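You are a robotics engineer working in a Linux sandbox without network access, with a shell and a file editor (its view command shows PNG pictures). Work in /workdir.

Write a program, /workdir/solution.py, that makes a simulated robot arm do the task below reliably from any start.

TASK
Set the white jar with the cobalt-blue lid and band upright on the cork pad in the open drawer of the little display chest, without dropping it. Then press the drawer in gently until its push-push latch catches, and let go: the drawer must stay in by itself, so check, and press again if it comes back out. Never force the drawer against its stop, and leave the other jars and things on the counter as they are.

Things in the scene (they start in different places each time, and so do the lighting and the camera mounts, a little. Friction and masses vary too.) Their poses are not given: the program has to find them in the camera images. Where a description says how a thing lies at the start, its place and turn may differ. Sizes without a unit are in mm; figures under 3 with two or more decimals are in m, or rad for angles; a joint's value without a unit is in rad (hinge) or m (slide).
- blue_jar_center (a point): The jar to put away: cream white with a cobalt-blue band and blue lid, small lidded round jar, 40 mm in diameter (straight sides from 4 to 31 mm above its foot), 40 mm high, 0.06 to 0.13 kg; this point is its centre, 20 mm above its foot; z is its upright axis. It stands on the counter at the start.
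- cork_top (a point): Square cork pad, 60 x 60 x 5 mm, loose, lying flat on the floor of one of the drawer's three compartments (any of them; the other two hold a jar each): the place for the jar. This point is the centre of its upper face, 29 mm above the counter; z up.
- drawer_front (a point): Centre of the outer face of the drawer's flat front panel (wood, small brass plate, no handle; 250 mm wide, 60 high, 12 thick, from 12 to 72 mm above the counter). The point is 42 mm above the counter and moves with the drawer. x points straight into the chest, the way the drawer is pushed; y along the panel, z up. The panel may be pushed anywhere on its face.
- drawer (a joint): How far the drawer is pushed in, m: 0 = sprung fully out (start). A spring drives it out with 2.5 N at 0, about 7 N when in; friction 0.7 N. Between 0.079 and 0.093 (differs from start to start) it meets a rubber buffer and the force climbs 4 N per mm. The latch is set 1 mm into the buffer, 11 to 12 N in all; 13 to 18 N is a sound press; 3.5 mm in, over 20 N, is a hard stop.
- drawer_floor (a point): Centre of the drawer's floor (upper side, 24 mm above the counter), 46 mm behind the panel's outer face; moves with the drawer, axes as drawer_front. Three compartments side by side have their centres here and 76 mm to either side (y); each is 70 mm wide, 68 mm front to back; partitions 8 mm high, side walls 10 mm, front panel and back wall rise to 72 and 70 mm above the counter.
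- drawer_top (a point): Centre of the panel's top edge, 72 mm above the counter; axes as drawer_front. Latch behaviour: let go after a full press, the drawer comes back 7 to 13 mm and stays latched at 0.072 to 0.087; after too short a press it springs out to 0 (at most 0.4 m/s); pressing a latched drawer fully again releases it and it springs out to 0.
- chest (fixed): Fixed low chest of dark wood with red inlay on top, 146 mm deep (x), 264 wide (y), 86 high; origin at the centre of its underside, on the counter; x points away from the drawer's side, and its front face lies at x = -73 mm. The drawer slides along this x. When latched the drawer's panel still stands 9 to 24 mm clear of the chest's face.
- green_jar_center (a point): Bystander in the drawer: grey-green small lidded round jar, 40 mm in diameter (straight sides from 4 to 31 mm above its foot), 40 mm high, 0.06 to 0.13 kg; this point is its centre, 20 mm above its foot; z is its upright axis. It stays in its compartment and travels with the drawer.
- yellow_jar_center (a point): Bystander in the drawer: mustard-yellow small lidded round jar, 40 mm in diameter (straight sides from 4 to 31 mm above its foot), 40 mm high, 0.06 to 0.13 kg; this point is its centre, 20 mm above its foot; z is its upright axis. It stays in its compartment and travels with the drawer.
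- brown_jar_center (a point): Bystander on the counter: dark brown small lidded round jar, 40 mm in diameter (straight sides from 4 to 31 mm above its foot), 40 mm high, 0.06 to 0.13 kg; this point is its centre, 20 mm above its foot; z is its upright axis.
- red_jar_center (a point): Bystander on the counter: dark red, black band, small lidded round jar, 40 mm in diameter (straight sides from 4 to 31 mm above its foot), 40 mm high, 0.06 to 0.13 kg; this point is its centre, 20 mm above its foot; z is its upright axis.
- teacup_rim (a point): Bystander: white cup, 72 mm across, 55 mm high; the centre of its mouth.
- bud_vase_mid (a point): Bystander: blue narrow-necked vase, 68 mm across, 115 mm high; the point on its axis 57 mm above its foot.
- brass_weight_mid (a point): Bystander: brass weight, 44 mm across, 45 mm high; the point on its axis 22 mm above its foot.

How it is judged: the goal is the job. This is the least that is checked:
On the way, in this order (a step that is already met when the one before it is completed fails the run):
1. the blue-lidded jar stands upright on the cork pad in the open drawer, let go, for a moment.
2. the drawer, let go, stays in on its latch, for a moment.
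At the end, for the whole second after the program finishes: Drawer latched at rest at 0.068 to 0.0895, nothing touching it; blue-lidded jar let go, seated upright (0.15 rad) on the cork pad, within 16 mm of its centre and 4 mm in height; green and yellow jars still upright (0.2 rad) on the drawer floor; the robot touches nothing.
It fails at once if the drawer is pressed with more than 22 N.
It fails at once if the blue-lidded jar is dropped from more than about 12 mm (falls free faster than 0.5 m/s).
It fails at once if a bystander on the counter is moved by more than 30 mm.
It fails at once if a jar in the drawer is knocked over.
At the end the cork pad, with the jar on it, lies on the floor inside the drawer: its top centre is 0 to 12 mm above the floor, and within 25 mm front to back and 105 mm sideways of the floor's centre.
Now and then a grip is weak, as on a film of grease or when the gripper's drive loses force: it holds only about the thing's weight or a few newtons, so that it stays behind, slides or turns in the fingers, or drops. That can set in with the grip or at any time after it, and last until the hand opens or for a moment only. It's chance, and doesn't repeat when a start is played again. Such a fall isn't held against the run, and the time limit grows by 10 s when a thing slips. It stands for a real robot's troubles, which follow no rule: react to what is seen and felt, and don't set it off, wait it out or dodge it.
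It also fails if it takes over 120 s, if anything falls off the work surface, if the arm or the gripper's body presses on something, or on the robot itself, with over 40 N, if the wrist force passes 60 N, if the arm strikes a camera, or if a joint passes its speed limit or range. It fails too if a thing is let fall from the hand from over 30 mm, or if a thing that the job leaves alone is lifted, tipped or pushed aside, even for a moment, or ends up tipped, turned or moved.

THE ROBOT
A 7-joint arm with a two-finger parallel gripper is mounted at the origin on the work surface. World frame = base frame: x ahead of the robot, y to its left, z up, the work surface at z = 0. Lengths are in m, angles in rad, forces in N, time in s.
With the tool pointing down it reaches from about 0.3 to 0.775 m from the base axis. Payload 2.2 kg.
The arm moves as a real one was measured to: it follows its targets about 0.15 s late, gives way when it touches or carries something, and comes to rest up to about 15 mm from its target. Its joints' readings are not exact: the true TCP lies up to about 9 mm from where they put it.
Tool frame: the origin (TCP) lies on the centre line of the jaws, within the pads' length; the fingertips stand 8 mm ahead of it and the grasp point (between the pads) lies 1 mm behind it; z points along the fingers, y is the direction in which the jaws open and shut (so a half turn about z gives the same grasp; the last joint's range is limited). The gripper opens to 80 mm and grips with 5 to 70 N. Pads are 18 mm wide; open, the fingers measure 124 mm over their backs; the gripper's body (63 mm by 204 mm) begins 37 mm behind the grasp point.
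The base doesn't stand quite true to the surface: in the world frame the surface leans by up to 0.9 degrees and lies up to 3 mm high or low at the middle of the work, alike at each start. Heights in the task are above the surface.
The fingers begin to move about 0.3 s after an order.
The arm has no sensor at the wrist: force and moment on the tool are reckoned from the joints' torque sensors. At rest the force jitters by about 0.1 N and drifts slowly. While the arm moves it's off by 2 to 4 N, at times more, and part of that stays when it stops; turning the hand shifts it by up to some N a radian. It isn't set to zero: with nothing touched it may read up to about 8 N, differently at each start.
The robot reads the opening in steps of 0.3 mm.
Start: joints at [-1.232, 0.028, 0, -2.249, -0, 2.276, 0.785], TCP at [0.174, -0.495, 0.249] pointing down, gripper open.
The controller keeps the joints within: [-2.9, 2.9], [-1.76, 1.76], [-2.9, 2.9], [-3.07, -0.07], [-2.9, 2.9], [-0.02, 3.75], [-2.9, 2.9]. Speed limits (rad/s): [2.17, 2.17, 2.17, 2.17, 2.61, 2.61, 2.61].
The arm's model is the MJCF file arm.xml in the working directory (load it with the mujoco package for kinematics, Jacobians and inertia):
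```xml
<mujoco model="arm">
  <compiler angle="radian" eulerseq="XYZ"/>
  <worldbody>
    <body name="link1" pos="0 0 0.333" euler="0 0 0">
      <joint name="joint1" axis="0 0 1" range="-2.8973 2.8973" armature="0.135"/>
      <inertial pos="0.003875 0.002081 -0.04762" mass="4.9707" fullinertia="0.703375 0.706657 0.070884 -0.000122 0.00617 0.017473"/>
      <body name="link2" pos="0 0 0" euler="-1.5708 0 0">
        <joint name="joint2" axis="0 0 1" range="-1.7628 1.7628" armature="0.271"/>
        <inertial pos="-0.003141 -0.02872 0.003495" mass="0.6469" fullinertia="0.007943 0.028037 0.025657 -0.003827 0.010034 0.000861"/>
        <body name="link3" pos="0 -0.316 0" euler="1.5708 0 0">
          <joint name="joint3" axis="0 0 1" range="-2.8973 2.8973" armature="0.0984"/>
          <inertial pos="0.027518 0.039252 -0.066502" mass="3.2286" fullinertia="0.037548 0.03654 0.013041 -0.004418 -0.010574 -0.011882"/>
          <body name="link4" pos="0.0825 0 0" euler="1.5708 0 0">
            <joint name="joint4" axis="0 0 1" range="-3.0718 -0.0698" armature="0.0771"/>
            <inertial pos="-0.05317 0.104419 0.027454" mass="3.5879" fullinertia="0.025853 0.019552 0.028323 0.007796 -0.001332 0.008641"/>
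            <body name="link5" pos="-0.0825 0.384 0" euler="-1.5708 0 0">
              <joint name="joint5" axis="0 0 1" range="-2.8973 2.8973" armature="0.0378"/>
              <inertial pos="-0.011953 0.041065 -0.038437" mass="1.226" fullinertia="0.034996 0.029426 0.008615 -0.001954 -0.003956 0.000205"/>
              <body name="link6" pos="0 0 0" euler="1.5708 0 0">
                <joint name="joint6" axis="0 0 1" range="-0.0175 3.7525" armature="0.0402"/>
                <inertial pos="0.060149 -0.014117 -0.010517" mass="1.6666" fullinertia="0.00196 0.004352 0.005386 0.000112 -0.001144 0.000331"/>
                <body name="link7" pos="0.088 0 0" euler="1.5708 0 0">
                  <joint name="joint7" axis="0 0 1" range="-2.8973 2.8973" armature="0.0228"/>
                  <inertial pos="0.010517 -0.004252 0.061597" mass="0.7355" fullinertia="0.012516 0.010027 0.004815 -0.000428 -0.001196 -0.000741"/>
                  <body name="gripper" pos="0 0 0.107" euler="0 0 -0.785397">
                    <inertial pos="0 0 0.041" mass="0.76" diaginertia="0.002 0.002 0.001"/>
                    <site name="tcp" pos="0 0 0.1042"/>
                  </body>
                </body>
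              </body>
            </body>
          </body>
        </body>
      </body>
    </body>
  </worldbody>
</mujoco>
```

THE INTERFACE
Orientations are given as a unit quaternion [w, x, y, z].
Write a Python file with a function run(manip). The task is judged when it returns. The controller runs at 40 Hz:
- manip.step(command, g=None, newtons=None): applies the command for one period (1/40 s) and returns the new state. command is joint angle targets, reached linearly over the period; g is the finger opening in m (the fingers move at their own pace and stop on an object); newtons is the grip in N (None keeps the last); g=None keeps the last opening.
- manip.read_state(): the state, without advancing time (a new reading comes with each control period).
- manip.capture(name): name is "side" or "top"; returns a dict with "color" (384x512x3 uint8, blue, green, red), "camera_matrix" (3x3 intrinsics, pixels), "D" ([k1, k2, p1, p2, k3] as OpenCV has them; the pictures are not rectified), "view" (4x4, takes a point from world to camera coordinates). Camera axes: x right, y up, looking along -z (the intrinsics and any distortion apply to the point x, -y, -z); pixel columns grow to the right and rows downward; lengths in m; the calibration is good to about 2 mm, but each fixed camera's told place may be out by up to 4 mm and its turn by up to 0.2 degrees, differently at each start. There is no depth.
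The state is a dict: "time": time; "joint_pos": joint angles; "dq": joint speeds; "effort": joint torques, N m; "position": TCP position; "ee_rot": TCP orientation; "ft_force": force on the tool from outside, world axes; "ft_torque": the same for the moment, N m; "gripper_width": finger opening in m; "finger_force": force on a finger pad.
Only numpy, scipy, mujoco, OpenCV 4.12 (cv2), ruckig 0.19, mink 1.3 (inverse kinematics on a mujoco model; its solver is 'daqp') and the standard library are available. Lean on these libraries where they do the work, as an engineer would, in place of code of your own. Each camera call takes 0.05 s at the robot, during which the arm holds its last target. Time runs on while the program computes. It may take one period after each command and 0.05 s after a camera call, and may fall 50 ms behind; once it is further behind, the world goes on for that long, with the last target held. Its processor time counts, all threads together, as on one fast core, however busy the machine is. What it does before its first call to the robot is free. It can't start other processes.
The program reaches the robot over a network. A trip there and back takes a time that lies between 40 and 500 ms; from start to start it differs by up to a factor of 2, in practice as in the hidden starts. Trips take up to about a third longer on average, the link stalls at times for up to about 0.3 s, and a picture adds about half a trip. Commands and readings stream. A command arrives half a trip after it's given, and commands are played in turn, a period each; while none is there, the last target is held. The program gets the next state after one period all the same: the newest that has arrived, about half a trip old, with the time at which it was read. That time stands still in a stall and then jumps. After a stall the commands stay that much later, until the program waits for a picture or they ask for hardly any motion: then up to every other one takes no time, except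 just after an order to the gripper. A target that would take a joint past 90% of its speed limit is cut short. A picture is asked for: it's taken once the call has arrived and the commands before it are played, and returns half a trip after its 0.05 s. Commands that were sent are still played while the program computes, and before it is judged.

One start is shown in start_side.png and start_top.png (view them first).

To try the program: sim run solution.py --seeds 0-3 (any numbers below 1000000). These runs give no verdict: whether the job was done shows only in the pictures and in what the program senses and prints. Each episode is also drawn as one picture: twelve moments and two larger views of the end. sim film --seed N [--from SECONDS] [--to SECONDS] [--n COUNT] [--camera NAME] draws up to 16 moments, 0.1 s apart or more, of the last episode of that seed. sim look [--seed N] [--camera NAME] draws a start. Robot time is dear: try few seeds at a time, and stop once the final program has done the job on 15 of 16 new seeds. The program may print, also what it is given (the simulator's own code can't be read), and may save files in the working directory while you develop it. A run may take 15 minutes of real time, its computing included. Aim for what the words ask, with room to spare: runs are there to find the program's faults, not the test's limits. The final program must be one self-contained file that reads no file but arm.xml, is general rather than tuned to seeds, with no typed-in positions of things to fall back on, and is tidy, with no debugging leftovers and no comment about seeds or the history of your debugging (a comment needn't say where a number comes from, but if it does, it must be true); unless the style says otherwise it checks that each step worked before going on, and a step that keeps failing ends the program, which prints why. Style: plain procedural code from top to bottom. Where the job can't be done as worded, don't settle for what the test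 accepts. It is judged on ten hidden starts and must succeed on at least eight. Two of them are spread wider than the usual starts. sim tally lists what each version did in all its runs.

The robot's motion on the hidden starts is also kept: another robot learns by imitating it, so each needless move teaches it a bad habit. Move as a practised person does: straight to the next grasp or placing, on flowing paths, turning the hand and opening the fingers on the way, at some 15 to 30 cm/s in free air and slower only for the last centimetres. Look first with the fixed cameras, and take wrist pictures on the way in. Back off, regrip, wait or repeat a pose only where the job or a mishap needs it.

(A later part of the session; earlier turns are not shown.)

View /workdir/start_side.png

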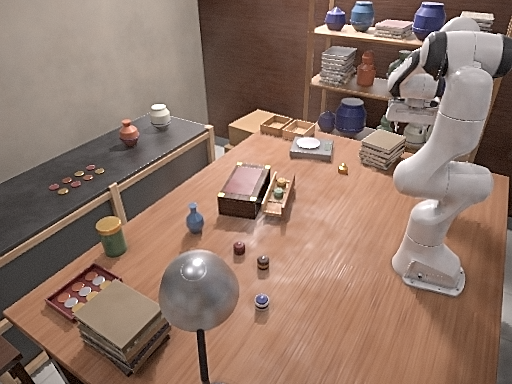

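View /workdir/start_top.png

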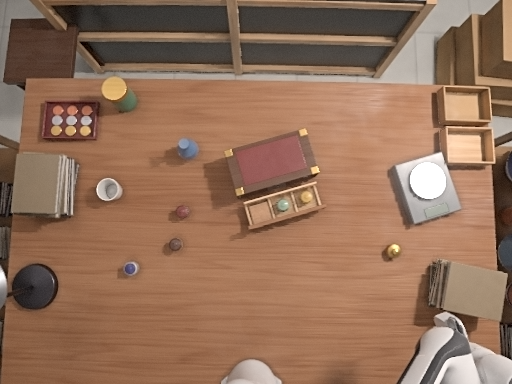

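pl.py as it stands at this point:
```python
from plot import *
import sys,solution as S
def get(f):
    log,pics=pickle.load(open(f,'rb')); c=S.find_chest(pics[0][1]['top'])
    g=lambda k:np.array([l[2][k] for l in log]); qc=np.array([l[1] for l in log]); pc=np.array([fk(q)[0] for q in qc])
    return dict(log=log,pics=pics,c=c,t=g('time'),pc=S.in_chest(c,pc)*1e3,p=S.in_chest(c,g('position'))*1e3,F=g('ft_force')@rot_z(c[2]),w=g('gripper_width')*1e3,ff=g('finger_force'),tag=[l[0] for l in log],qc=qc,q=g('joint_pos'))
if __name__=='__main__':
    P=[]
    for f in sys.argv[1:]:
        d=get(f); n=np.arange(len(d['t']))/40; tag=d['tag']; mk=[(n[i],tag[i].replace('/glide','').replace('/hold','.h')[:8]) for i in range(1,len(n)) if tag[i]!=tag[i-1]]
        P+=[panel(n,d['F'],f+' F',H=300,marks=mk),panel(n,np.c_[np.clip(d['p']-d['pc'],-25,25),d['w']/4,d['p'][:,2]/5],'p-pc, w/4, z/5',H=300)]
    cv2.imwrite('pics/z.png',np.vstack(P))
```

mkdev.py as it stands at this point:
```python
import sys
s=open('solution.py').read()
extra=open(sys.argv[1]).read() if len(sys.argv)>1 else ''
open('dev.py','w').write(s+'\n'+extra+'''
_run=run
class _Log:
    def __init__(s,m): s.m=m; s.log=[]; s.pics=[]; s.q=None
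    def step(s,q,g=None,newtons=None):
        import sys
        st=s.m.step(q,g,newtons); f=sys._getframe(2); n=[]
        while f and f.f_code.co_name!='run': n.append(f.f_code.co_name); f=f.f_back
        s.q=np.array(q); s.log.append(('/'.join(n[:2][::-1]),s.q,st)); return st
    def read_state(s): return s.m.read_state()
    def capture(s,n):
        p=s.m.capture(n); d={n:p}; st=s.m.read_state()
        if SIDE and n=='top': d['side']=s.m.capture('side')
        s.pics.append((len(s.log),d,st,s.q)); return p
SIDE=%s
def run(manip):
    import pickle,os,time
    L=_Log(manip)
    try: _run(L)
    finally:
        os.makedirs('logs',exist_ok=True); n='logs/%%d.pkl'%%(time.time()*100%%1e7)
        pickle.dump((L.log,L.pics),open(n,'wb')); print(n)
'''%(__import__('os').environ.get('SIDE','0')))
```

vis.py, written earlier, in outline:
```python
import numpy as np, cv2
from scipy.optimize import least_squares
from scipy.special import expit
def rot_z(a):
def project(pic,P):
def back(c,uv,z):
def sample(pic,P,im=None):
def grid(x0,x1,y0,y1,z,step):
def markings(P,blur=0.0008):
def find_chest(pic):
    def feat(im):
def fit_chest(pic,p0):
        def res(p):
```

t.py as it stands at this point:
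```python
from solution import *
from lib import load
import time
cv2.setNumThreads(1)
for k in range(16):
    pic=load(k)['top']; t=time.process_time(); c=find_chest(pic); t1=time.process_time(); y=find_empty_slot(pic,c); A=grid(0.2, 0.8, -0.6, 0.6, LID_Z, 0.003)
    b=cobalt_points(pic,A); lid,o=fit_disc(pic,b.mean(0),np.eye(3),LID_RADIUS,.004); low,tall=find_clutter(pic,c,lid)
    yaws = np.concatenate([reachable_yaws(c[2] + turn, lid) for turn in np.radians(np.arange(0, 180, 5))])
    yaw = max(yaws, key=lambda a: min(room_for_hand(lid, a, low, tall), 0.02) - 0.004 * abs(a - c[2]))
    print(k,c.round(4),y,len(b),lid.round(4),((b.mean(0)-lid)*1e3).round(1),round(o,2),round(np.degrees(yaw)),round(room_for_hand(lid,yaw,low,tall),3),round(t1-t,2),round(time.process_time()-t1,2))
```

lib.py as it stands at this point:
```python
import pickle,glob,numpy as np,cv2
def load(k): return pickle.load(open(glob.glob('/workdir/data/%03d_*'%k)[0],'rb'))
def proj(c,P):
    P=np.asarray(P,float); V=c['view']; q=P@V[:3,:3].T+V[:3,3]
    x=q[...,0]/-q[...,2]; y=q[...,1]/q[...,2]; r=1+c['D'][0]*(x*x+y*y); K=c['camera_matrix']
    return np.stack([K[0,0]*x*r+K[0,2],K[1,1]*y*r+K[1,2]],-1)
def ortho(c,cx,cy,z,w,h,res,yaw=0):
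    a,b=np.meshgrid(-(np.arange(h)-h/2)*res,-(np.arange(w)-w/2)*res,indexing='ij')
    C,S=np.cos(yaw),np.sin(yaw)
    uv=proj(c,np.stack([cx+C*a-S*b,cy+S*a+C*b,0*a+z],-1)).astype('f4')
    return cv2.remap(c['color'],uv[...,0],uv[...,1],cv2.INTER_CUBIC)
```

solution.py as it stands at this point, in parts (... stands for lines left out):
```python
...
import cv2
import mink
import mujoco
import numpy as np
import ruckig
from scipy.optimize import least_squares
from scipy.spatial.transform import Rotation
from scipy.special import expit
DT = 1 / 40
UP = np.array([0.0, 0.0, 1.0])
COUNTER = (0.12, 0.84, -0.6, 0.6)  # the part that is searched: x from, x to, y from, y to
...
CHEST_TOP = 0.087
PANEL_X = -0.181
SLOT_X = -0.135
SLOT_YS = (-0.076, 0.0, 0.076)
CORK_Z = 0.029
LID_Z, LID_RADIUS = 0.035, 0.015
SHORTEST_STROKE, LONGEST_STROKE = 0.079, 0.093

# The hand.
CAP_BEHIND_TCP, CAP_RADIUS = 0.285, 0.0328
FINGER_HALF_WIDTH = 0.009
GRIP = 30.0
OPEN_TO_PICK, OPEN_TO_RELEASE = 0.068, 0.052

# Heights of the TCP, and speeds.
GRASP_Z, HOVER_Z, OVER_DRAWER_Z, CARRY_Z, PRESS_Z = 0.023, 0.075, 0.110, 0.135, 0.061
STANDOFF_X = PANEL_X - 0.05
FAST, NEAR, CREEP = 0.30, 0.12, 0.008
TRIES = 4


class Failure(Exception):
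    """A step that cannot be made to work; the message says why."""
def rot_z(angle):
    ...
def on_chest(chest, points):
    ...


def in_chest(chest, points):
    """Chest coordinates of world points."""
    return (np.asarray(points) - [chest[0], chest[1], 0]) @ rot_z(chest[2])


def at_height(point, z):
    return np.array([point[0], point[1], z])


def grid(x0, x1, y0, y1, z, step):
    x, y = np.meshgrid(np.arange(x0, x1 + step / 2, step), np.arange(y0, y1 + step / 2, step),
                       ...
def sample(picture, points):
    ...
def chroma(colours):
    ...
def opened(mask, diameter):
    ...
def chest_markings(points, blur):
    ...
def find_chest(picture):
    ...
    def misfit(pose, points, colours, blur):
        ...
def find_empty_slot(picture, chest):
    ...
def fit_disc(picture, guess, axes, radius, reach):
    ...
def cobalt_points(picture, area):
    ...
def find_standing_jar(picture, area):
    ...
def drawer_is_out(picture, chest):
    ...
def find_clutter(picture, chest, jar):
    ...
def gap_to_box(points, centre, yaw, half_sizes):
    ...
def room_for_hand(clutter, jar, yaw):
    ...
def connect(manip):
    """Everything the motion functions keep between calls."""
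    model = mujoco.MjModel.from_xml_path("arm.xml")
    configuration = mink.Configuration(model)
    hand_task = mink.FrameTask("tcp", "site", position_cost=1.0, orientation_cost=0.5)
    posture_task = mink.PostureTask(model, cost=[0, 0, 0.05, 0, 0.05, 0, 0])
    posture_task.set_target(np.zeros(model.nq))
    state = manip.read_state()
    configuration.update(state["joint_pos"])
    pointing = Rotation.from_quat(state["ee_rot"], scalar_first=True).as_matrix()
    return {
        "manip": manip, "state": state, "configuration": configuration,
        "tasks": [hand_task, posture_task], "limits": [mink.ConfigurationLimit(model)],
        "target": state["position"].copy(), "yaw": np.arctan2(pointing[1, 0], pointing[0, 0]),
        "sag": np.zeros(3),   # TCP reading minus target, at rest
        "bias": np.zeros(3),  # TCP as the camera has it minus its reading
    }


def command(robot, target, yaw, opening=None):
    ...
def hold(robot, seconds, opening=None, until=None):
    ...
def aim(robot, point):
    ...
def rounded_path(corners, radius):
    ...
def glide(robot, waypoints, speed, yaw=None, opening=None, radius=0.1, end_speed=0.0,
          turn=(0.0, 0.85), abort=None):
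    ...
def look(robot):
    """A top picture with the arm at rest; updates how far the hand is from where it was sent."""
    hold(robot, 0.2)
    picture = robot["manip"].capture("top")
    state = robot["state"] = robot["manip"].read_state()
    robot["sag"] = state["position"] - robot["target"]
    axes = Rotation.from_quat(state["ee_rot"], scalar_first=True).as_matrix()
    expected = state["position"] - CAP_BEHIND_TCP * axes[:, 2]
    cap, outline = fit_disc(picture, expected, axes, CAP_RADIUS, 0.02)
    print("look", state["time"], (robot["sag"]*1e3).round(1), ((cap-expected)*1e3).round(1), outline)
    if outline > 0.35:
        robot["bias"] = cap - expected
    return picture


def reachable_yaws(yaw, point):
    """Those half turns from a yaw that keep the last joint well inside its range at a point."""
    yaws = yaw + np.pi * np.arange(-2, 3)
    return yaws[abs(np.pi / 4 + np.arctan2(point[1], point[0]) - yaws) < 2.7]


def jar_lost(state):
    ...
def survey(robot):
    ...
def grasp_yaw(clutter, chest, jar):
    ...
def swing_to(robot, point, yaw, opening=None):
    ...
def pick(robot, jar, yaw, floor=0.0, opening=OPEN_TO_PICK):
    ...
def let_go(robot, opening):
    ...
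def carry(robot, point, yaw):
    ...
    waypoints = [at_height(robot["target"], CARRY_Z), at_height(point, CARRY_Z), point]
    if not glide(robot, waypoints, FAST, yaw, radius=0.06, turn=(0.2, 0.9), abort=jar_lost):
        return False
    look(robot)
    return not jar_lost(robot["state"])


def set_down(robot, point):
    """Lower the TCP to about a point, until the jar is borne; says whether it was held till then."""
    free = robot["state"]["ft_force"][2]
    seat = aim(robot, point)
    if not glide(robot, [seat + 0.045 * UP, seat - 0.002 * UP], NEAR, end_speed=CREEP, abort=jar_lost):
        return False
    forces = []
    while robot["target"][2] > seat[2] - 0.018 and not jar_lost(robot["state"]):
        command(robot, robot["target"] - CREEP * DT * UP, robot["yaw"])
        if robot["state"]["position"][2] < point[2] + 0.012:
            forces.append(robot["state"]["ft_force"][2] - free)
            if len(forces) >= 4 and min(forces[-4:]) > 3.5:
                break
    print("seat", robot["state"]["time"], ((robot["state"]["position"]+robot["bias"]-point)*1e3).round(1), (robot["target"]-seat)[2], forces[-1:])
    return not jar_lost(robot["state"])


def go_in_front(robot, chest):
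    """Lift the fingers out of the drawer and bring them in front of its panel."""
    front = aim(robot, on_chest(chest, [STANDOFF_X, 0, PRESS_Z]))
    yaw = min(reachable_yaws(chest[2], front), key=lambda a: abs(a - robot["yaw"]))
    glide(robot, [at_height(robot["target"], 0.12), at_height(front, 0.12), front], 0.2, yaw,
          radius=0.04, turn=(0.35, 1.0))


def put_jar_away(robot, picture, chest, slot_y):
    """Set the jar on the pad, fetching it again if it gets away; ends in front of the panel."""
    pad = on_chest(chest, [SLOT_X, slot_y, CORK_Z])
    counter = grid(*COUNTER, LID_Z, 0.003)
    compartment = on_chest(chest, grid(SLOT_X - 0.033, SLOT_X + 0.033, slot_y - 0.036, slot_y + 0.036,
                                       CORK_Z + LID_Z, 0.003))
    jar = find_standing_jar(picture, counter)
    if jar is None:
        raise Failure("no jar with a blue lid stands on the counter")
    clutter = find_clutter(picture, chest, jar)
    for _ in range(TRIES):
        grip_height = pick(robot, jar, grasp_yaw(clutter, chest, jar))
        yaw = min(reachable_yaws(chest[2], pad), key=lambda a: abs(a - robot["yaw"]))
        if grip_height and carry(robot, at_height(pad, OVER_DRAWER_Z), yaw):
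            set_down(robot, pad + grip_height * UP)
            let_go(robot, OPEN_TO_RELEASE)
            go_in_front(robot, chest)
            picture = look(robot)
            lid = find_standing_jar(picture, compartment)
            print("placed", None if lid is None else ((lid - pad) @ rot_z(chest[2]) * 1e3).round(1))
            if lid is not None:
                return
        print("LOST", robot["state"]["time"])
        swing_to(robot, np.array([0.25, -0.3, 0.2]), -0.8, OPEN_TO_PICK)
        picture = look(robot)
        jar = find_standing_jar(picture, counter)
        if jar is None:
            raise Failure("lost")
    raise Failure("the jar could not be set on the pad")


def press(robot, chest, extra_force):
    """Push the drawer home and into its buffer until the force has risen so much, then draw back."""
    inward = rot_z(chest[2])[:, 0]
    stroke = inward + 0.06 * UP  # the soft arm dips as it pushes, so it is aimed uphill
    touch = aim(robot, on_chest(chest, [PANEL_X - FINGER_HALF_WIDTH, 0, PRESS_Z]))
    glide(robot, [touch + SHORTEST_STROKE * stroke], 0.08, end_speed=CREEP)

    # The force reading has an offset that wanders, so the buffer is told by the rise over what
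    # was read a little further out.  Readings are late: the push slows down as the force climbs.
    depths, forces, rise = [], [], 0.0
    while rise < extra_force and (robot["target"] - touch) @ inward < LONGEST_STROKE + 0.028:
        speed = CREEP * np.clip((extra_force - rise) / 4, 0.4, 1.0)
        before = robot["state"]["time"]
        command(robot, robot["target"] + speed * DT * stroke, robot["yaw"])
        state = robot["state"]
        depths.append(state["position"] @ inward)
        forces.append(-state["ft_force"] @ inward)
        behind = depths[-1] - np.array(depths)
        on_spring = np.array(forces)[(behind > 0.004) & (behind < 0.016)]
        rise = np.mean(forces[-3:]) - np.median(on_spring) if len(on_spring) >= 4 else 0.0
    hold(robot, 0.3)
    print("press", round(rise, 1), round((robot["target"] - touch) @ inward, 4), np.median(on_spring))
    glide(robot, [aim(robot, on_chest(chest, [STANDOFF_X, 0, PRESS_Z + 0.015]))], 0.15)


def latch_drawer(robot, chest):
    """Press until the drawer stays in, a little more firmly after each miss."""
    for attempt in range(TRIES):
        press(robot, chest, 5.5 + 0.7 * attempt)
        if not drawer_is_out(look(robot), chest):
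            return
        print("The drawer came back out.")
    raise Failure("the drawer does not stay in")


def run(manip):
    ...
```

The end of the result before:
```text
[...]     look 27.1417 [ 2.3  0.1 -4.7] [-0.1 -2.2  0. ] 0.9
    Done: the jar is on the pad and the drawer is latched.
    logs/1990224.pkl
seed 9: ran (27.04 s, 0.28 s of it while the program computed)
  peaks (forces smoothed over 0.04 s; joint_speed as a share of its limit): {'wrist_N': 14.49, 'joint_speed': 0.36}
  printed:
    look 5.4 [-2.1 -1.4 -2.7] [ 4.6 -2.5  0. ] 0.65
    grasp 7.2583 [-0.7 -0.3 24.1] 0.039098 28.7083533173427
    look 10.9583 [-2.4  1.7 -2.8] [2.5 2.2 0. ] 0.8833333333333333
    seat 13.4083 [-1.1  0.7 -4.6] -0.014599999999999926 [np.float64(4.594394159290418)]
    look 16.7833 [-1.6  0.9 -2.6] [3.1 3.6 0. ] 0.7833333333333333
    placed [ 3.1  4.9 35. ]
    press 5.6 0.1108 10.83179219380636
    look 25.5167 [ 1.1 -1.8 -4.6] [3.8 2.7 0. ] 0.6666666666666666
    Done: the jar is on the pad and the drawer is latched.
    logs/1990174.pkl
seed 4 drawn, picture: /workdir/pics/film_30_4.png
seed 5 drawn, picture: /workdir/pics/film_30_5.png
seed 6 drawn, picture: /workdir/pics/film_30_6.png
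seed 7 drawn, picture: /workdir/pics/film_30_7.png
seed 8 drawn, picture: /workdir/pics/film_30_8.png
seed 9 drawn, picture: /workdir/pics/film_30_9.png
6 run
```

```bash
cd /workdir; cat > pp.py <<'E'
from pl import *
P=[];E=[]
for f in sys.argv[1:]:
    d=get(f); tag=d['tag']; I=[i for i in range(len(tag)) if 'press' in tag[i]]; s=slice(I[0],None); n=np.arange(len(tag))[s]/40
    F=d['F'][s]-d['F'][I[0]]; mk=[(i/40,tag[i][:12]) for i in range(I[0],len(tag)) if tag[i]!=tag[i-1]]
    J=[i for i in range(len(tag)) if 'set_down' in tag[i]]; s2=slice(J[0],J[-1]+70); n2=np.arange(len(tag))[s2]/40;  mk2=[(i/40,tag[i][-8:]) for i in range(J[0],J[-1]+70) if tag[i]!=tag[i-1]]
    P.append(np.hstack([panel(n,np.c_[F,(d['p'][s,0]+190)/10,d['p'][s,2]-60],f,W=1100,H=290,marks=mk),panel(n2,np.c_[d['F'][s2]-d['F'][J[0]],d['w'][s2]/10,np.clip(d['p'][s2,2]-50,-9,12)],'place',W=750,H=290,marks=mk2)]))
    top=d['pics'][-1][1]['top']; c=d['c']
    G=S.on_chest(c,S.grid(-.22,.0,-.15,.15,.07,.001)[::-1,::-1]); E.append(np.vstack([S.sample(d['pics'][-2][1]['top'],G),S.sample(top,G)]))
cv2.imwrite('pics/z.png',np.vstack(P)); cv2.imwrite('pics/e.png',np.hstack(E).astype('u1'))
E
python pp.py logs/{1986168,1986796,1986647,1986555,1990224,1990174}.pkl
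```

View /workdir/pics/z.png

View /workdir/pics/e.png

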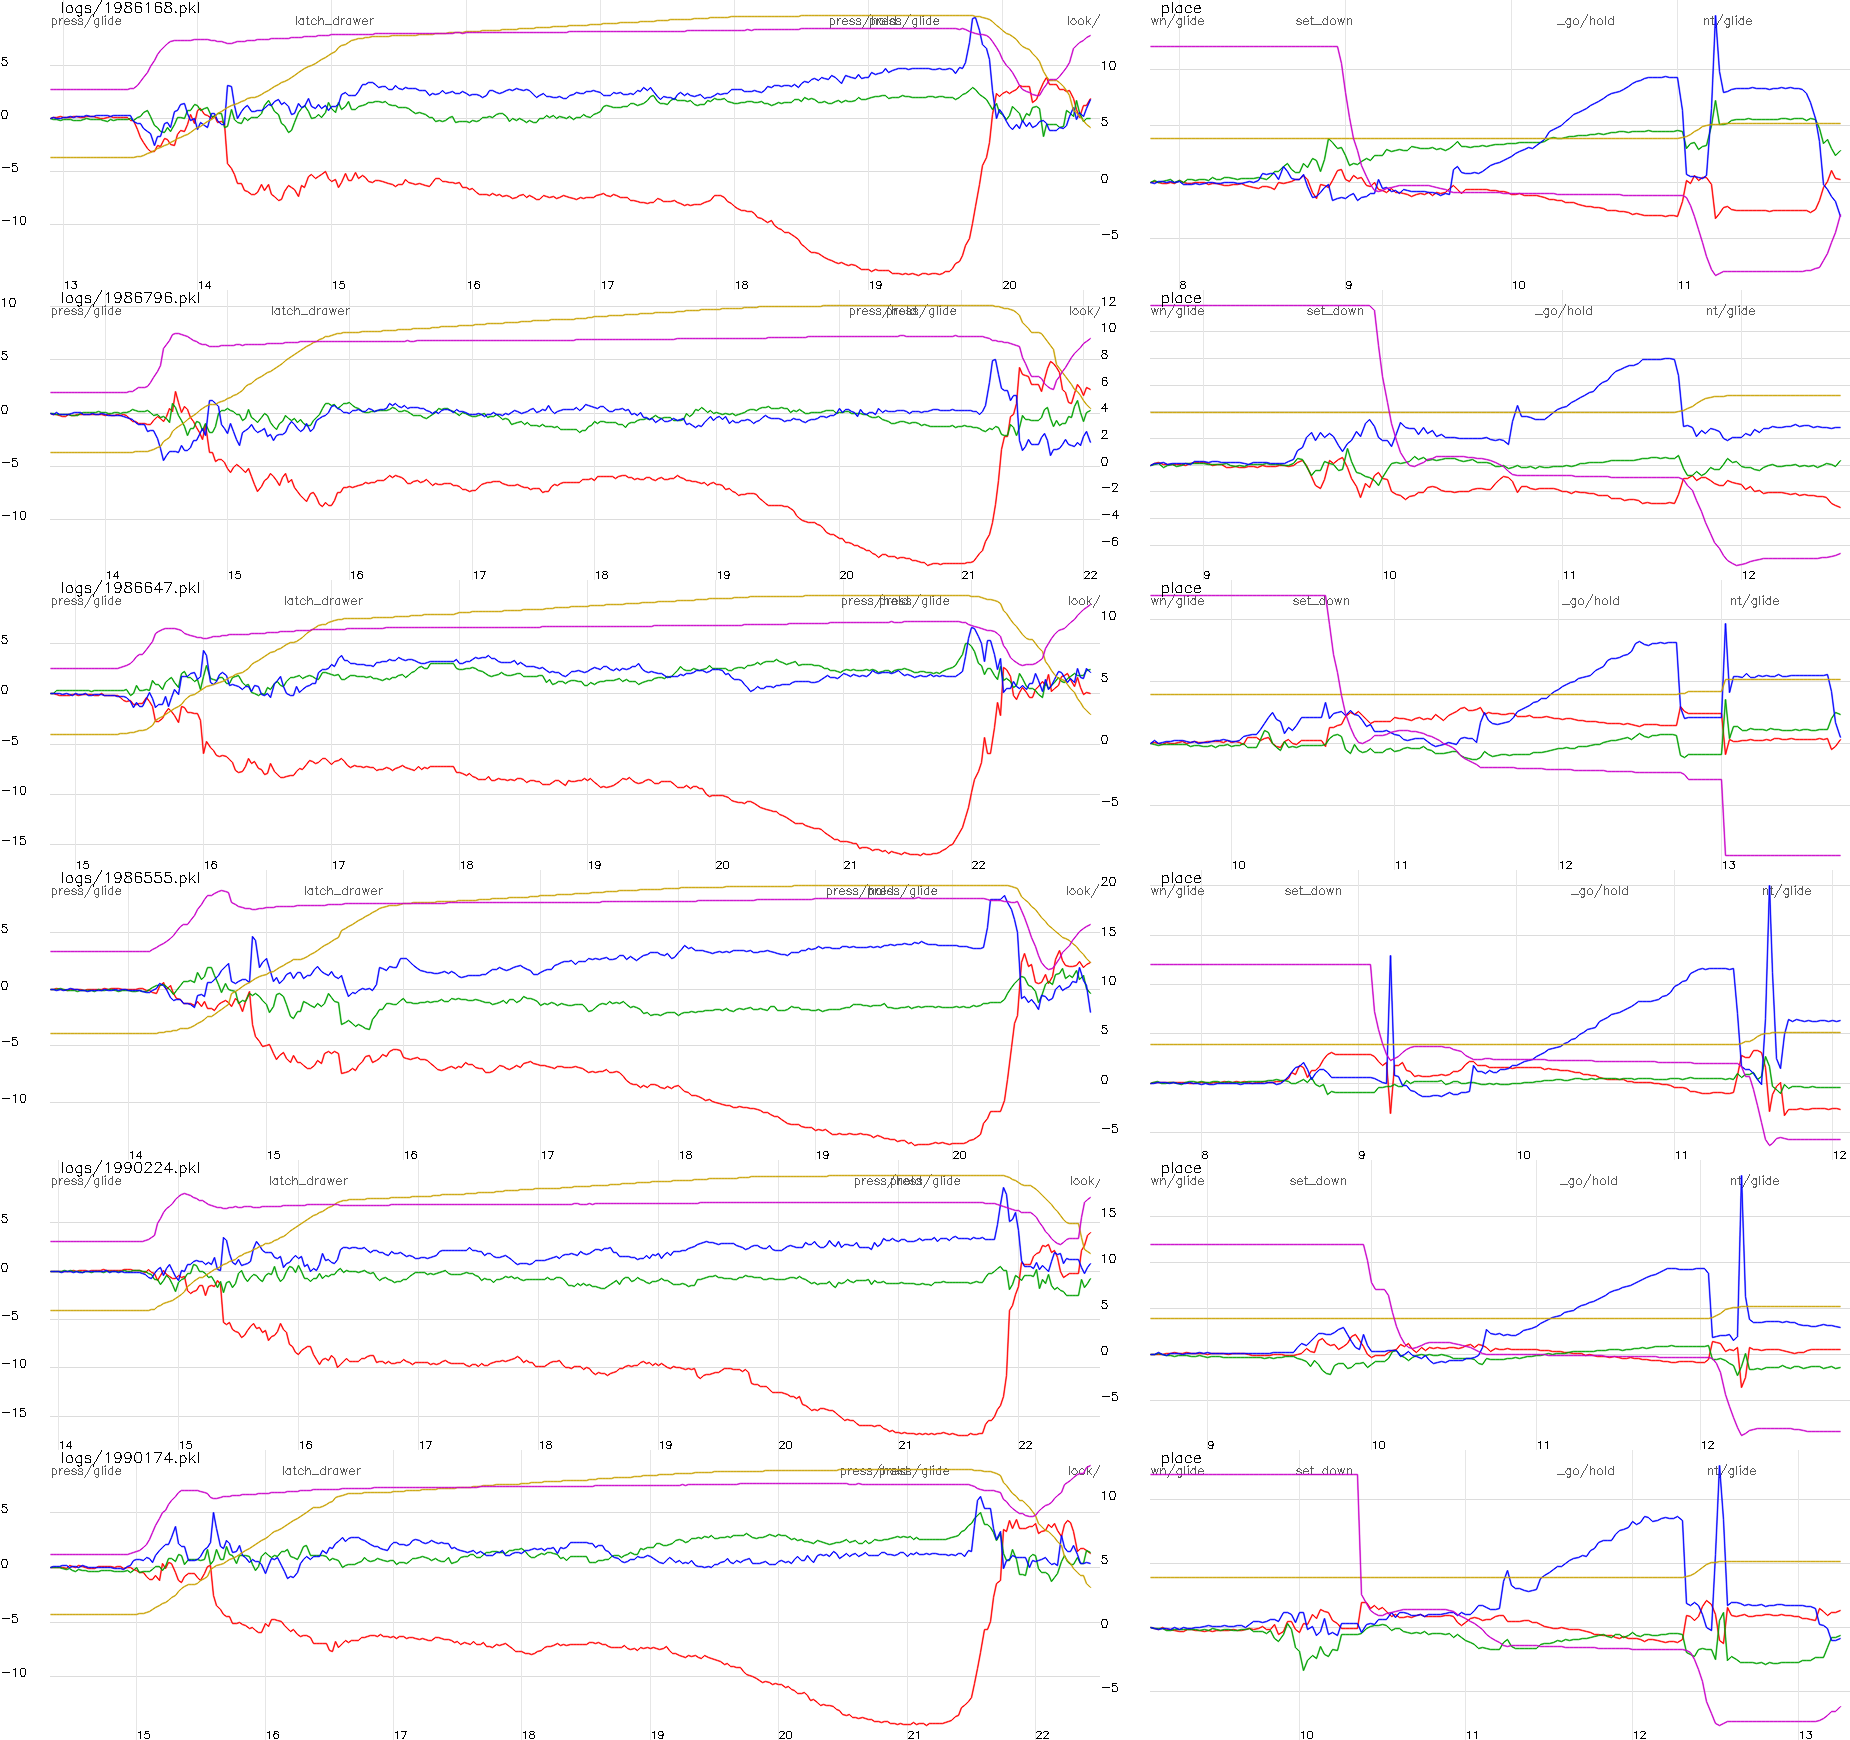

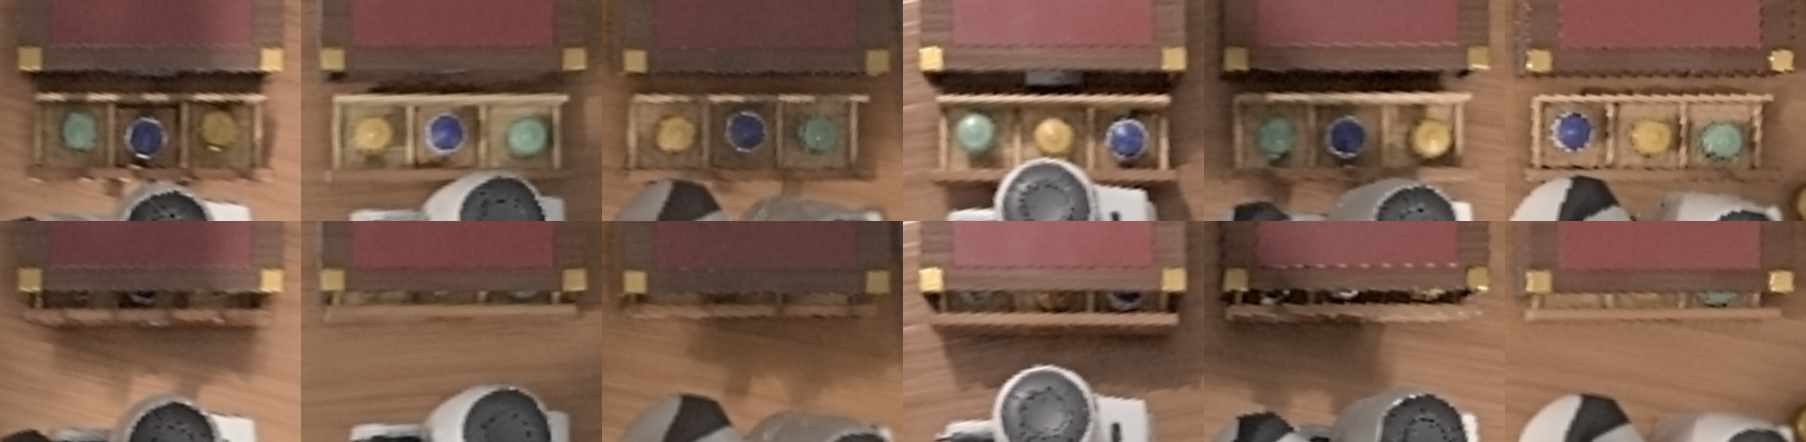

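```bash
cd /workdir; cat > ed.py <<'E'
s=open('solution.py').read()
def rep(a,b):
    global s
    assert s.count(a)==1,(s.count(a),a)
    s=s.replace(a,b)
def between(a,b,new):
    global s
    i=s.index(a); j=s.index(b,i); s=s[:i]+new+s[j:]
def save(): open('solution.py','w').write(s)
E
python - <<'E'
from ed import *
rep('CAP_BEHIND_TCP, CAP_RADIUS = 0.285, 0.0328','CAP_BEHIND_TCP, CAP_TO_THE_RIGHT, CAP_RADIUS = 0.285, 0.0038, 0.0328')
rep('''    expected = state["position"] - CAP_BEHIND_TCP * axes[:, 2]
''','''    right = rot_z(azimuth(state["position"])) @ [0, -1, 0]
    expected = state["position"] - CAP_BEHIND_TCP * axes[:, 2] + CAP_TO_THE_RIGHT * right
''')
rep('def at_height(','''def azimuth(point):
    return np.arctan2(point[1], point[0])


def at_height(''')
rep('np.arctan2(point[1], point[0]) - yaws','azimuth(point) - yaws')
rep('np.arctan2(pointing[1, 0], pointing[0, 0])','azimuth(pointing[:, 0])')
rep('PANEL_X - 0.05','PANEL_X - 0.06')
between('def set_down','def go_in_front','''def set_down(robot, point, opening):
    """Lower the TCP to about a point, on until the jar is borne, and let go of it."""
    free = robot["state"]["ft_force"][2]
    seat = aim(robot, point)
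    glide(robot, [seat + 0.04 * UP, seat], NEAR, end_speed=CREEP, abort=jar_lost)
    states = []
    while robot["target"][2] > seat[2] - 0.022 and not jar_lost(robot["state"]):
        command(robot, robot["target"] - CREEP * DT * UP, robot["yaw"])
        states.append(robot["state"])
        recent = [state for state in states if state["time"] > states[-1]["time"] - 0.13]
        stopped = len(recent) >= 4 and 0.07 < recent[-1]["time"] - recent[0]["time"] and \\
            np.ptp([state["position"][2] for state in recent]) < 0.0006
        if stopped and min(state["ft_force"][2] for state in recent) > free + 3.0:
            break
    print("seat", robot["state"]["time"], ((robot["state"]["position"]+robot["bias"]-point)*1e3).round(1), (robot["target"]-seat)[2])
    # Take the load off as the fingers open, or the soft arm would spring down.
    unloaded = at_height(robot["target"], robot["state"]["position"][2] - robot["sag"][2])
    glide(robot, [unloaded], NEAR, opening=opening)
    let_go(robot, opening)


''')
rep('''            set_down(robot, pad + grip_height * UP)
            let_go(robot, OPEN_TO_RELEASE)
''','''            set_down(robot, pad + grip_height * UP, OPEN_TO_RELEASE)
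''')
between('    glide(robot, [touch + SHORTEST','def latch_drawer','''    free = -robot["state"]["ft_force"] @ inward

    def pushing(state):
        return -state["ft_force"] @ inward - free

    glide(robot, [touch + (SHORTEST_STROKE + SPRING_GIVE) * stroke], 0.08, end_speed=CREEP,
          abort=lambda state: pushing(state) > 14)

    # The force reading has an offset that wanders, so the buffer is told by the rise over what
    # was read a little further out.  Readings are late: the push slows down as the force climbs.
    depths, forces, rise = [], [], 0.0
    while (rise < extra_force and pushing(robot["state"]) < 18
           and (robot["target"] - touch) @ inward < LONGEST_STROKE + PRESS_GIVE):
        speed = CREEP * np.clip((extra_force - rise) / 4, 0.4, 1.0)
        command(robot, robot["target"] + speed * DT * stroke, robot["yaw"])
        depths.append(robot["state"]["position"] @ inward)
        forces.append(pushing(robot["state"]))
        behind = depths[-1] - np.array(depths)
        on_spring = np.array(forces)[(behind > 0.004) & (behind < 0.016)]
        rise = np.mean(forces[-3:]) - np.median(on_spring) if len(on_spring) >= 3 else 0.0
    hold(robot, 0.3)
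    print("press", round(rise, 1), round((robot["target"] - touch) @ inward, 4), np.median(on_spring), len(on_spring))
    glide(robot, [aim(robot, on_chest(chest, [STANDOFF_X, 0, PRESS_Z + 0.015]))], 0.15)


''')
rep('5.5 + 0.7 * attempt','5.8 + 0.6 * attempt')
rep('GRIP = 30.0\n','GRIP = 30.0\nSPRING_GIVE, PRESS_GIVE = 0.007, 0.033  # target beyond the panel: least on the spring, most in a press\n')
save()
E
cat > drop.py <<'E'
_command=command; _st={'n':None,'done':False}
def command(robot,target,yaw,opening=None,*a,**k):
    s=robot['state']
    if _st['n'] is None and s['finger_force']>15:
        _st['n']=0; _st['at']=DROP_AT[int(abs(s['ft_force'][0])*1e4)%len(DROP_AT)]; print('staged drop at',_st['at'])
    if _st['n'] is not None:
        _st['n']+=1
        if _st['n']==_st['at']: opening=0.046
        if _st['n']==_st['at']+10: opening=0.0
    return _command(robot,target,yaw,opening,*a,**k)
DROP_AT=[25,35,45,55]
E
SIDE=1 python mkdev.py drop.py; sim run dev.py --seeds 10-13
```

```text
seed 10: ran (15.73 s, 0.38 s of it while the program computed)
  peaks (forces smoothed over 0.04 s; joint_speed as a share of its limit): {'wrist_N': 3.15, 'joint_speed': 0.31}
  printed:
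    look 6.7667 [-1.8 -1.2 -3.1] [-2.2 -3.4  0. ] 0.7
    grasp 8.5917 [-0.7 -1.1 24.3] 0.039098 29.998409088584594
    staged drop at 25
    LOST 10.975
    look 14.2417 [ 4.4 -3.4 -3.9] [3.4 1.9 0. ] 0.7333333333333333
    Stopped: lost
    logs/2007141.pkl
seed 11: ran (16.23 s, 0.88 s of it while the program computed)
  peaks (forces smoothed over 0.04 s; joint_speed as a share of its limit): {'wrist_N': 3.17, 'joint_speed': 0.35}
  printed:
    look 7.1417 [-1.7 -1.3 -2.8] [-7.5 -1.3  0. ] 0.5833333333333334
    grasp 8.9833 [-1.   0.7 23.8] 0.039444 29.98625759733841
    staged drop at 55
    LOST 11.625
    look 14.675 [ 4.8 -3.7 -4.3] [-0.9  0.4  0. ] 0.6666666666666666
    Stopped: lost
    logs/2005016.pkl
seed 12: ran (17.77 s, 1.62 s of it while the program computed)
  peaks (forces smoothed over 0.04 s; joint_speed as a share of its limit): {'wrist_N': 3.11, 'joint_speed': 0.35}
  printed:
    look 8.3167 [-1.9 -2.  -2.9] [ 0.1 -3.1  0. ] 0.6666666666666666
    grasp 10.175 [-0.3 -0.5 24. ] 0.039444 29.887903781054774
    staged drop at 25
    LOST 12.65
    look 16.1417 [ 2.4 -0.8 -4.7] [3.1 4.6 0. ] 0.65
    Stopped: lost
    logs/2004866.pkl
seed 13: ran (17.92 s, 0.63 s of it while the program computed)
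  peaks (forces smoothed over 0.04 s; joint_speed as a share of its limit): {'wrist_N': 2.81, 'joint_speed': 0.33}
  printed:
    look 7.8167 [-1.8 -1.6 -2.6] [-0.   1.4  0. ] 0.7666666666666667
    grasp 9.8333 [-1.   0.6 23.9] 0.039098 29.147215448319912
    staged drop at 45
    LOST 12.625
    look 16.375 [ 4.2 -3.3 -3.5] [3.8 2.5 0. ] 0.6
    Stopped: lost
    logs/2005155.pkl
seed 10 drawn, picture: /workdir/pics/film_34_10.png
seed 11 drawn, picture: /workdir/pics/film_34_11.png
seed 12 drawn, picture: /workdir/pics/film_34_12.png
seed 13 drawn, picture: /workdir/pics/film_34_13.png
4 run
```

```bash
cd /workdir; cat > t.py <<'E'
from pl import *
import vis
R=[]
for f in sys.argv[1:]:
    log,pics=pickle.load(open(f,'rb')); p=pics[-1][1]
    b=S.cobalt_points(p['top'],S.grid(*S.COUNTER,.03,.003)); print(len(b),b.mean(0) if len(b) else None)
    Z=[]
    for n in('top','side'):
        u,v=np.round(vis.project(p[n],b.mean(0) if len(b) else [.4,.2,0])).astype(int); Z.append(cv2.resize(p[n]['color'][v-16:v+16,u-16:u+16],None,fx=12,fy=12,interpolation=0))
    R.append(np.hstack([p['top']['color'],p['side']['color']]+Z))
cv2.imwrite('pics/z.png',np.vstack(R))
E
python t.py logs/{2007141,2005016,2004866,2005155}.pkl
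```

View /workdir/pics/z.png

```text
102 [0.74982353 0.17976471 0.03      ]
0 None
0 None
57 [0.76778947 0.22894737 0.03      ]
```

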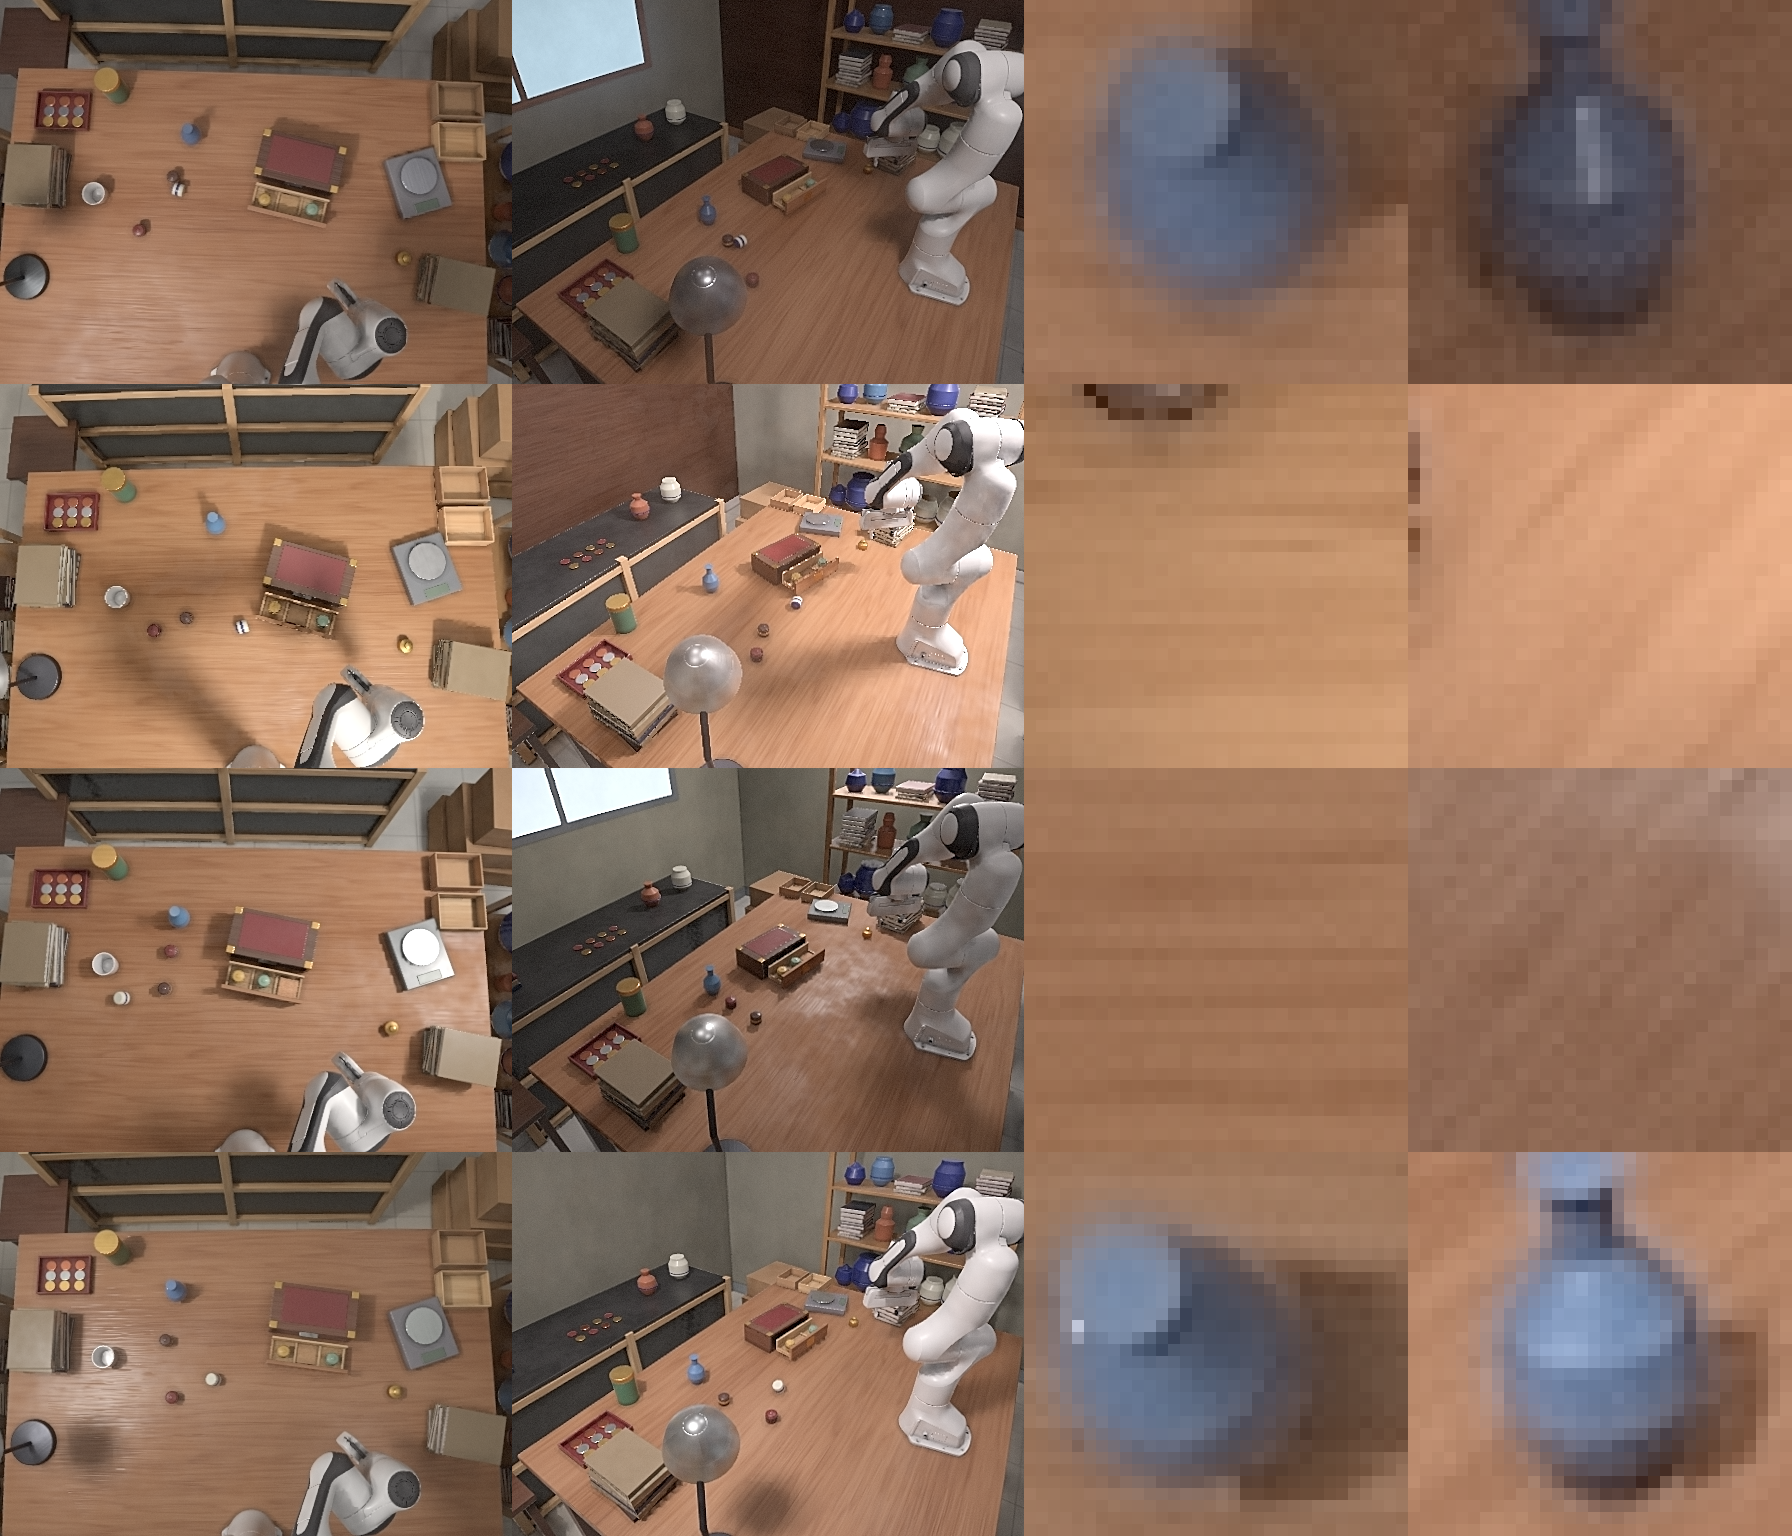

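```bash
cd /workdir; cat > t.py <<'E'
from pl import *
import vis
R=[]
for f,uv in zip(sys.argv[1:],[(178,188),(241,243),(121,230),(213,227)]):
    log,pics=pickle.load(open(f,'rb')); p=pics[-1][1]
    b=vis.back(p['top'],uv,.02)[0]; print(b)
    Z=[]
    for n in('top','side'):
        u,v=np.round(vis.project(p[n],b)).astype(int); Z.append(cv2.resize(p[n]['color'][v-14:v+14,u-14:u+14],None,fx=16,fy=16,interpolation=0))
    R.append(np.vstack(Z))
cv2.imwrite('pics/z.png',np.hstack(R))
for k in range(16):
    from lib import load
    pic=load(k)['top']; r,y=S.chroma(S.sample(pic,S.grid(*S.COUNTER,.035,.003))); c=np.minimum(-r-y,r-y); out=[]
    for th in(.1,.2,.25):
        n,l,st,_=cv2.connectedComponentsWithStats((c>th).astype('u1')); out.append(sorted(st[1:,4].tolist())[::-1][:3])
    print(k,out)
E
python t.py logs/{2007141,2005016,2004866,2005155}.pkl
```

View /workdir/pics/z.png

```text
[0.58004111 0.216713   0.02      ]
[0.43185521 0.04022427 0.02      ]
[0.47186831 0.39575096 0.02      ]
[0.4800549  0.11877906 0.02      ]
0 [[75], [53], [42]]
1 [[73], [51], [41]]
2 [[75], [53], [42]]
3 [[75], [54], [44]]
4 [[75], [55], [47]]
5 [[77], [57], [44]]
6 [[65], [41], [24]]
7 [[81, 3, 2], [62], [51]]
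8 [[80], [63], [56]]
9 [[71, 1, 1], [50], [40]]
10 [[109, 60], [35], [25]]
11 [[69], [54], [42]]
12 [[81], [69], [59]]
13 [[66, 54, 7], [39], [23]]
14 [[80, 1, 1], [59], [50]]
15 [[67, 20, 7], [43], [27]]
```

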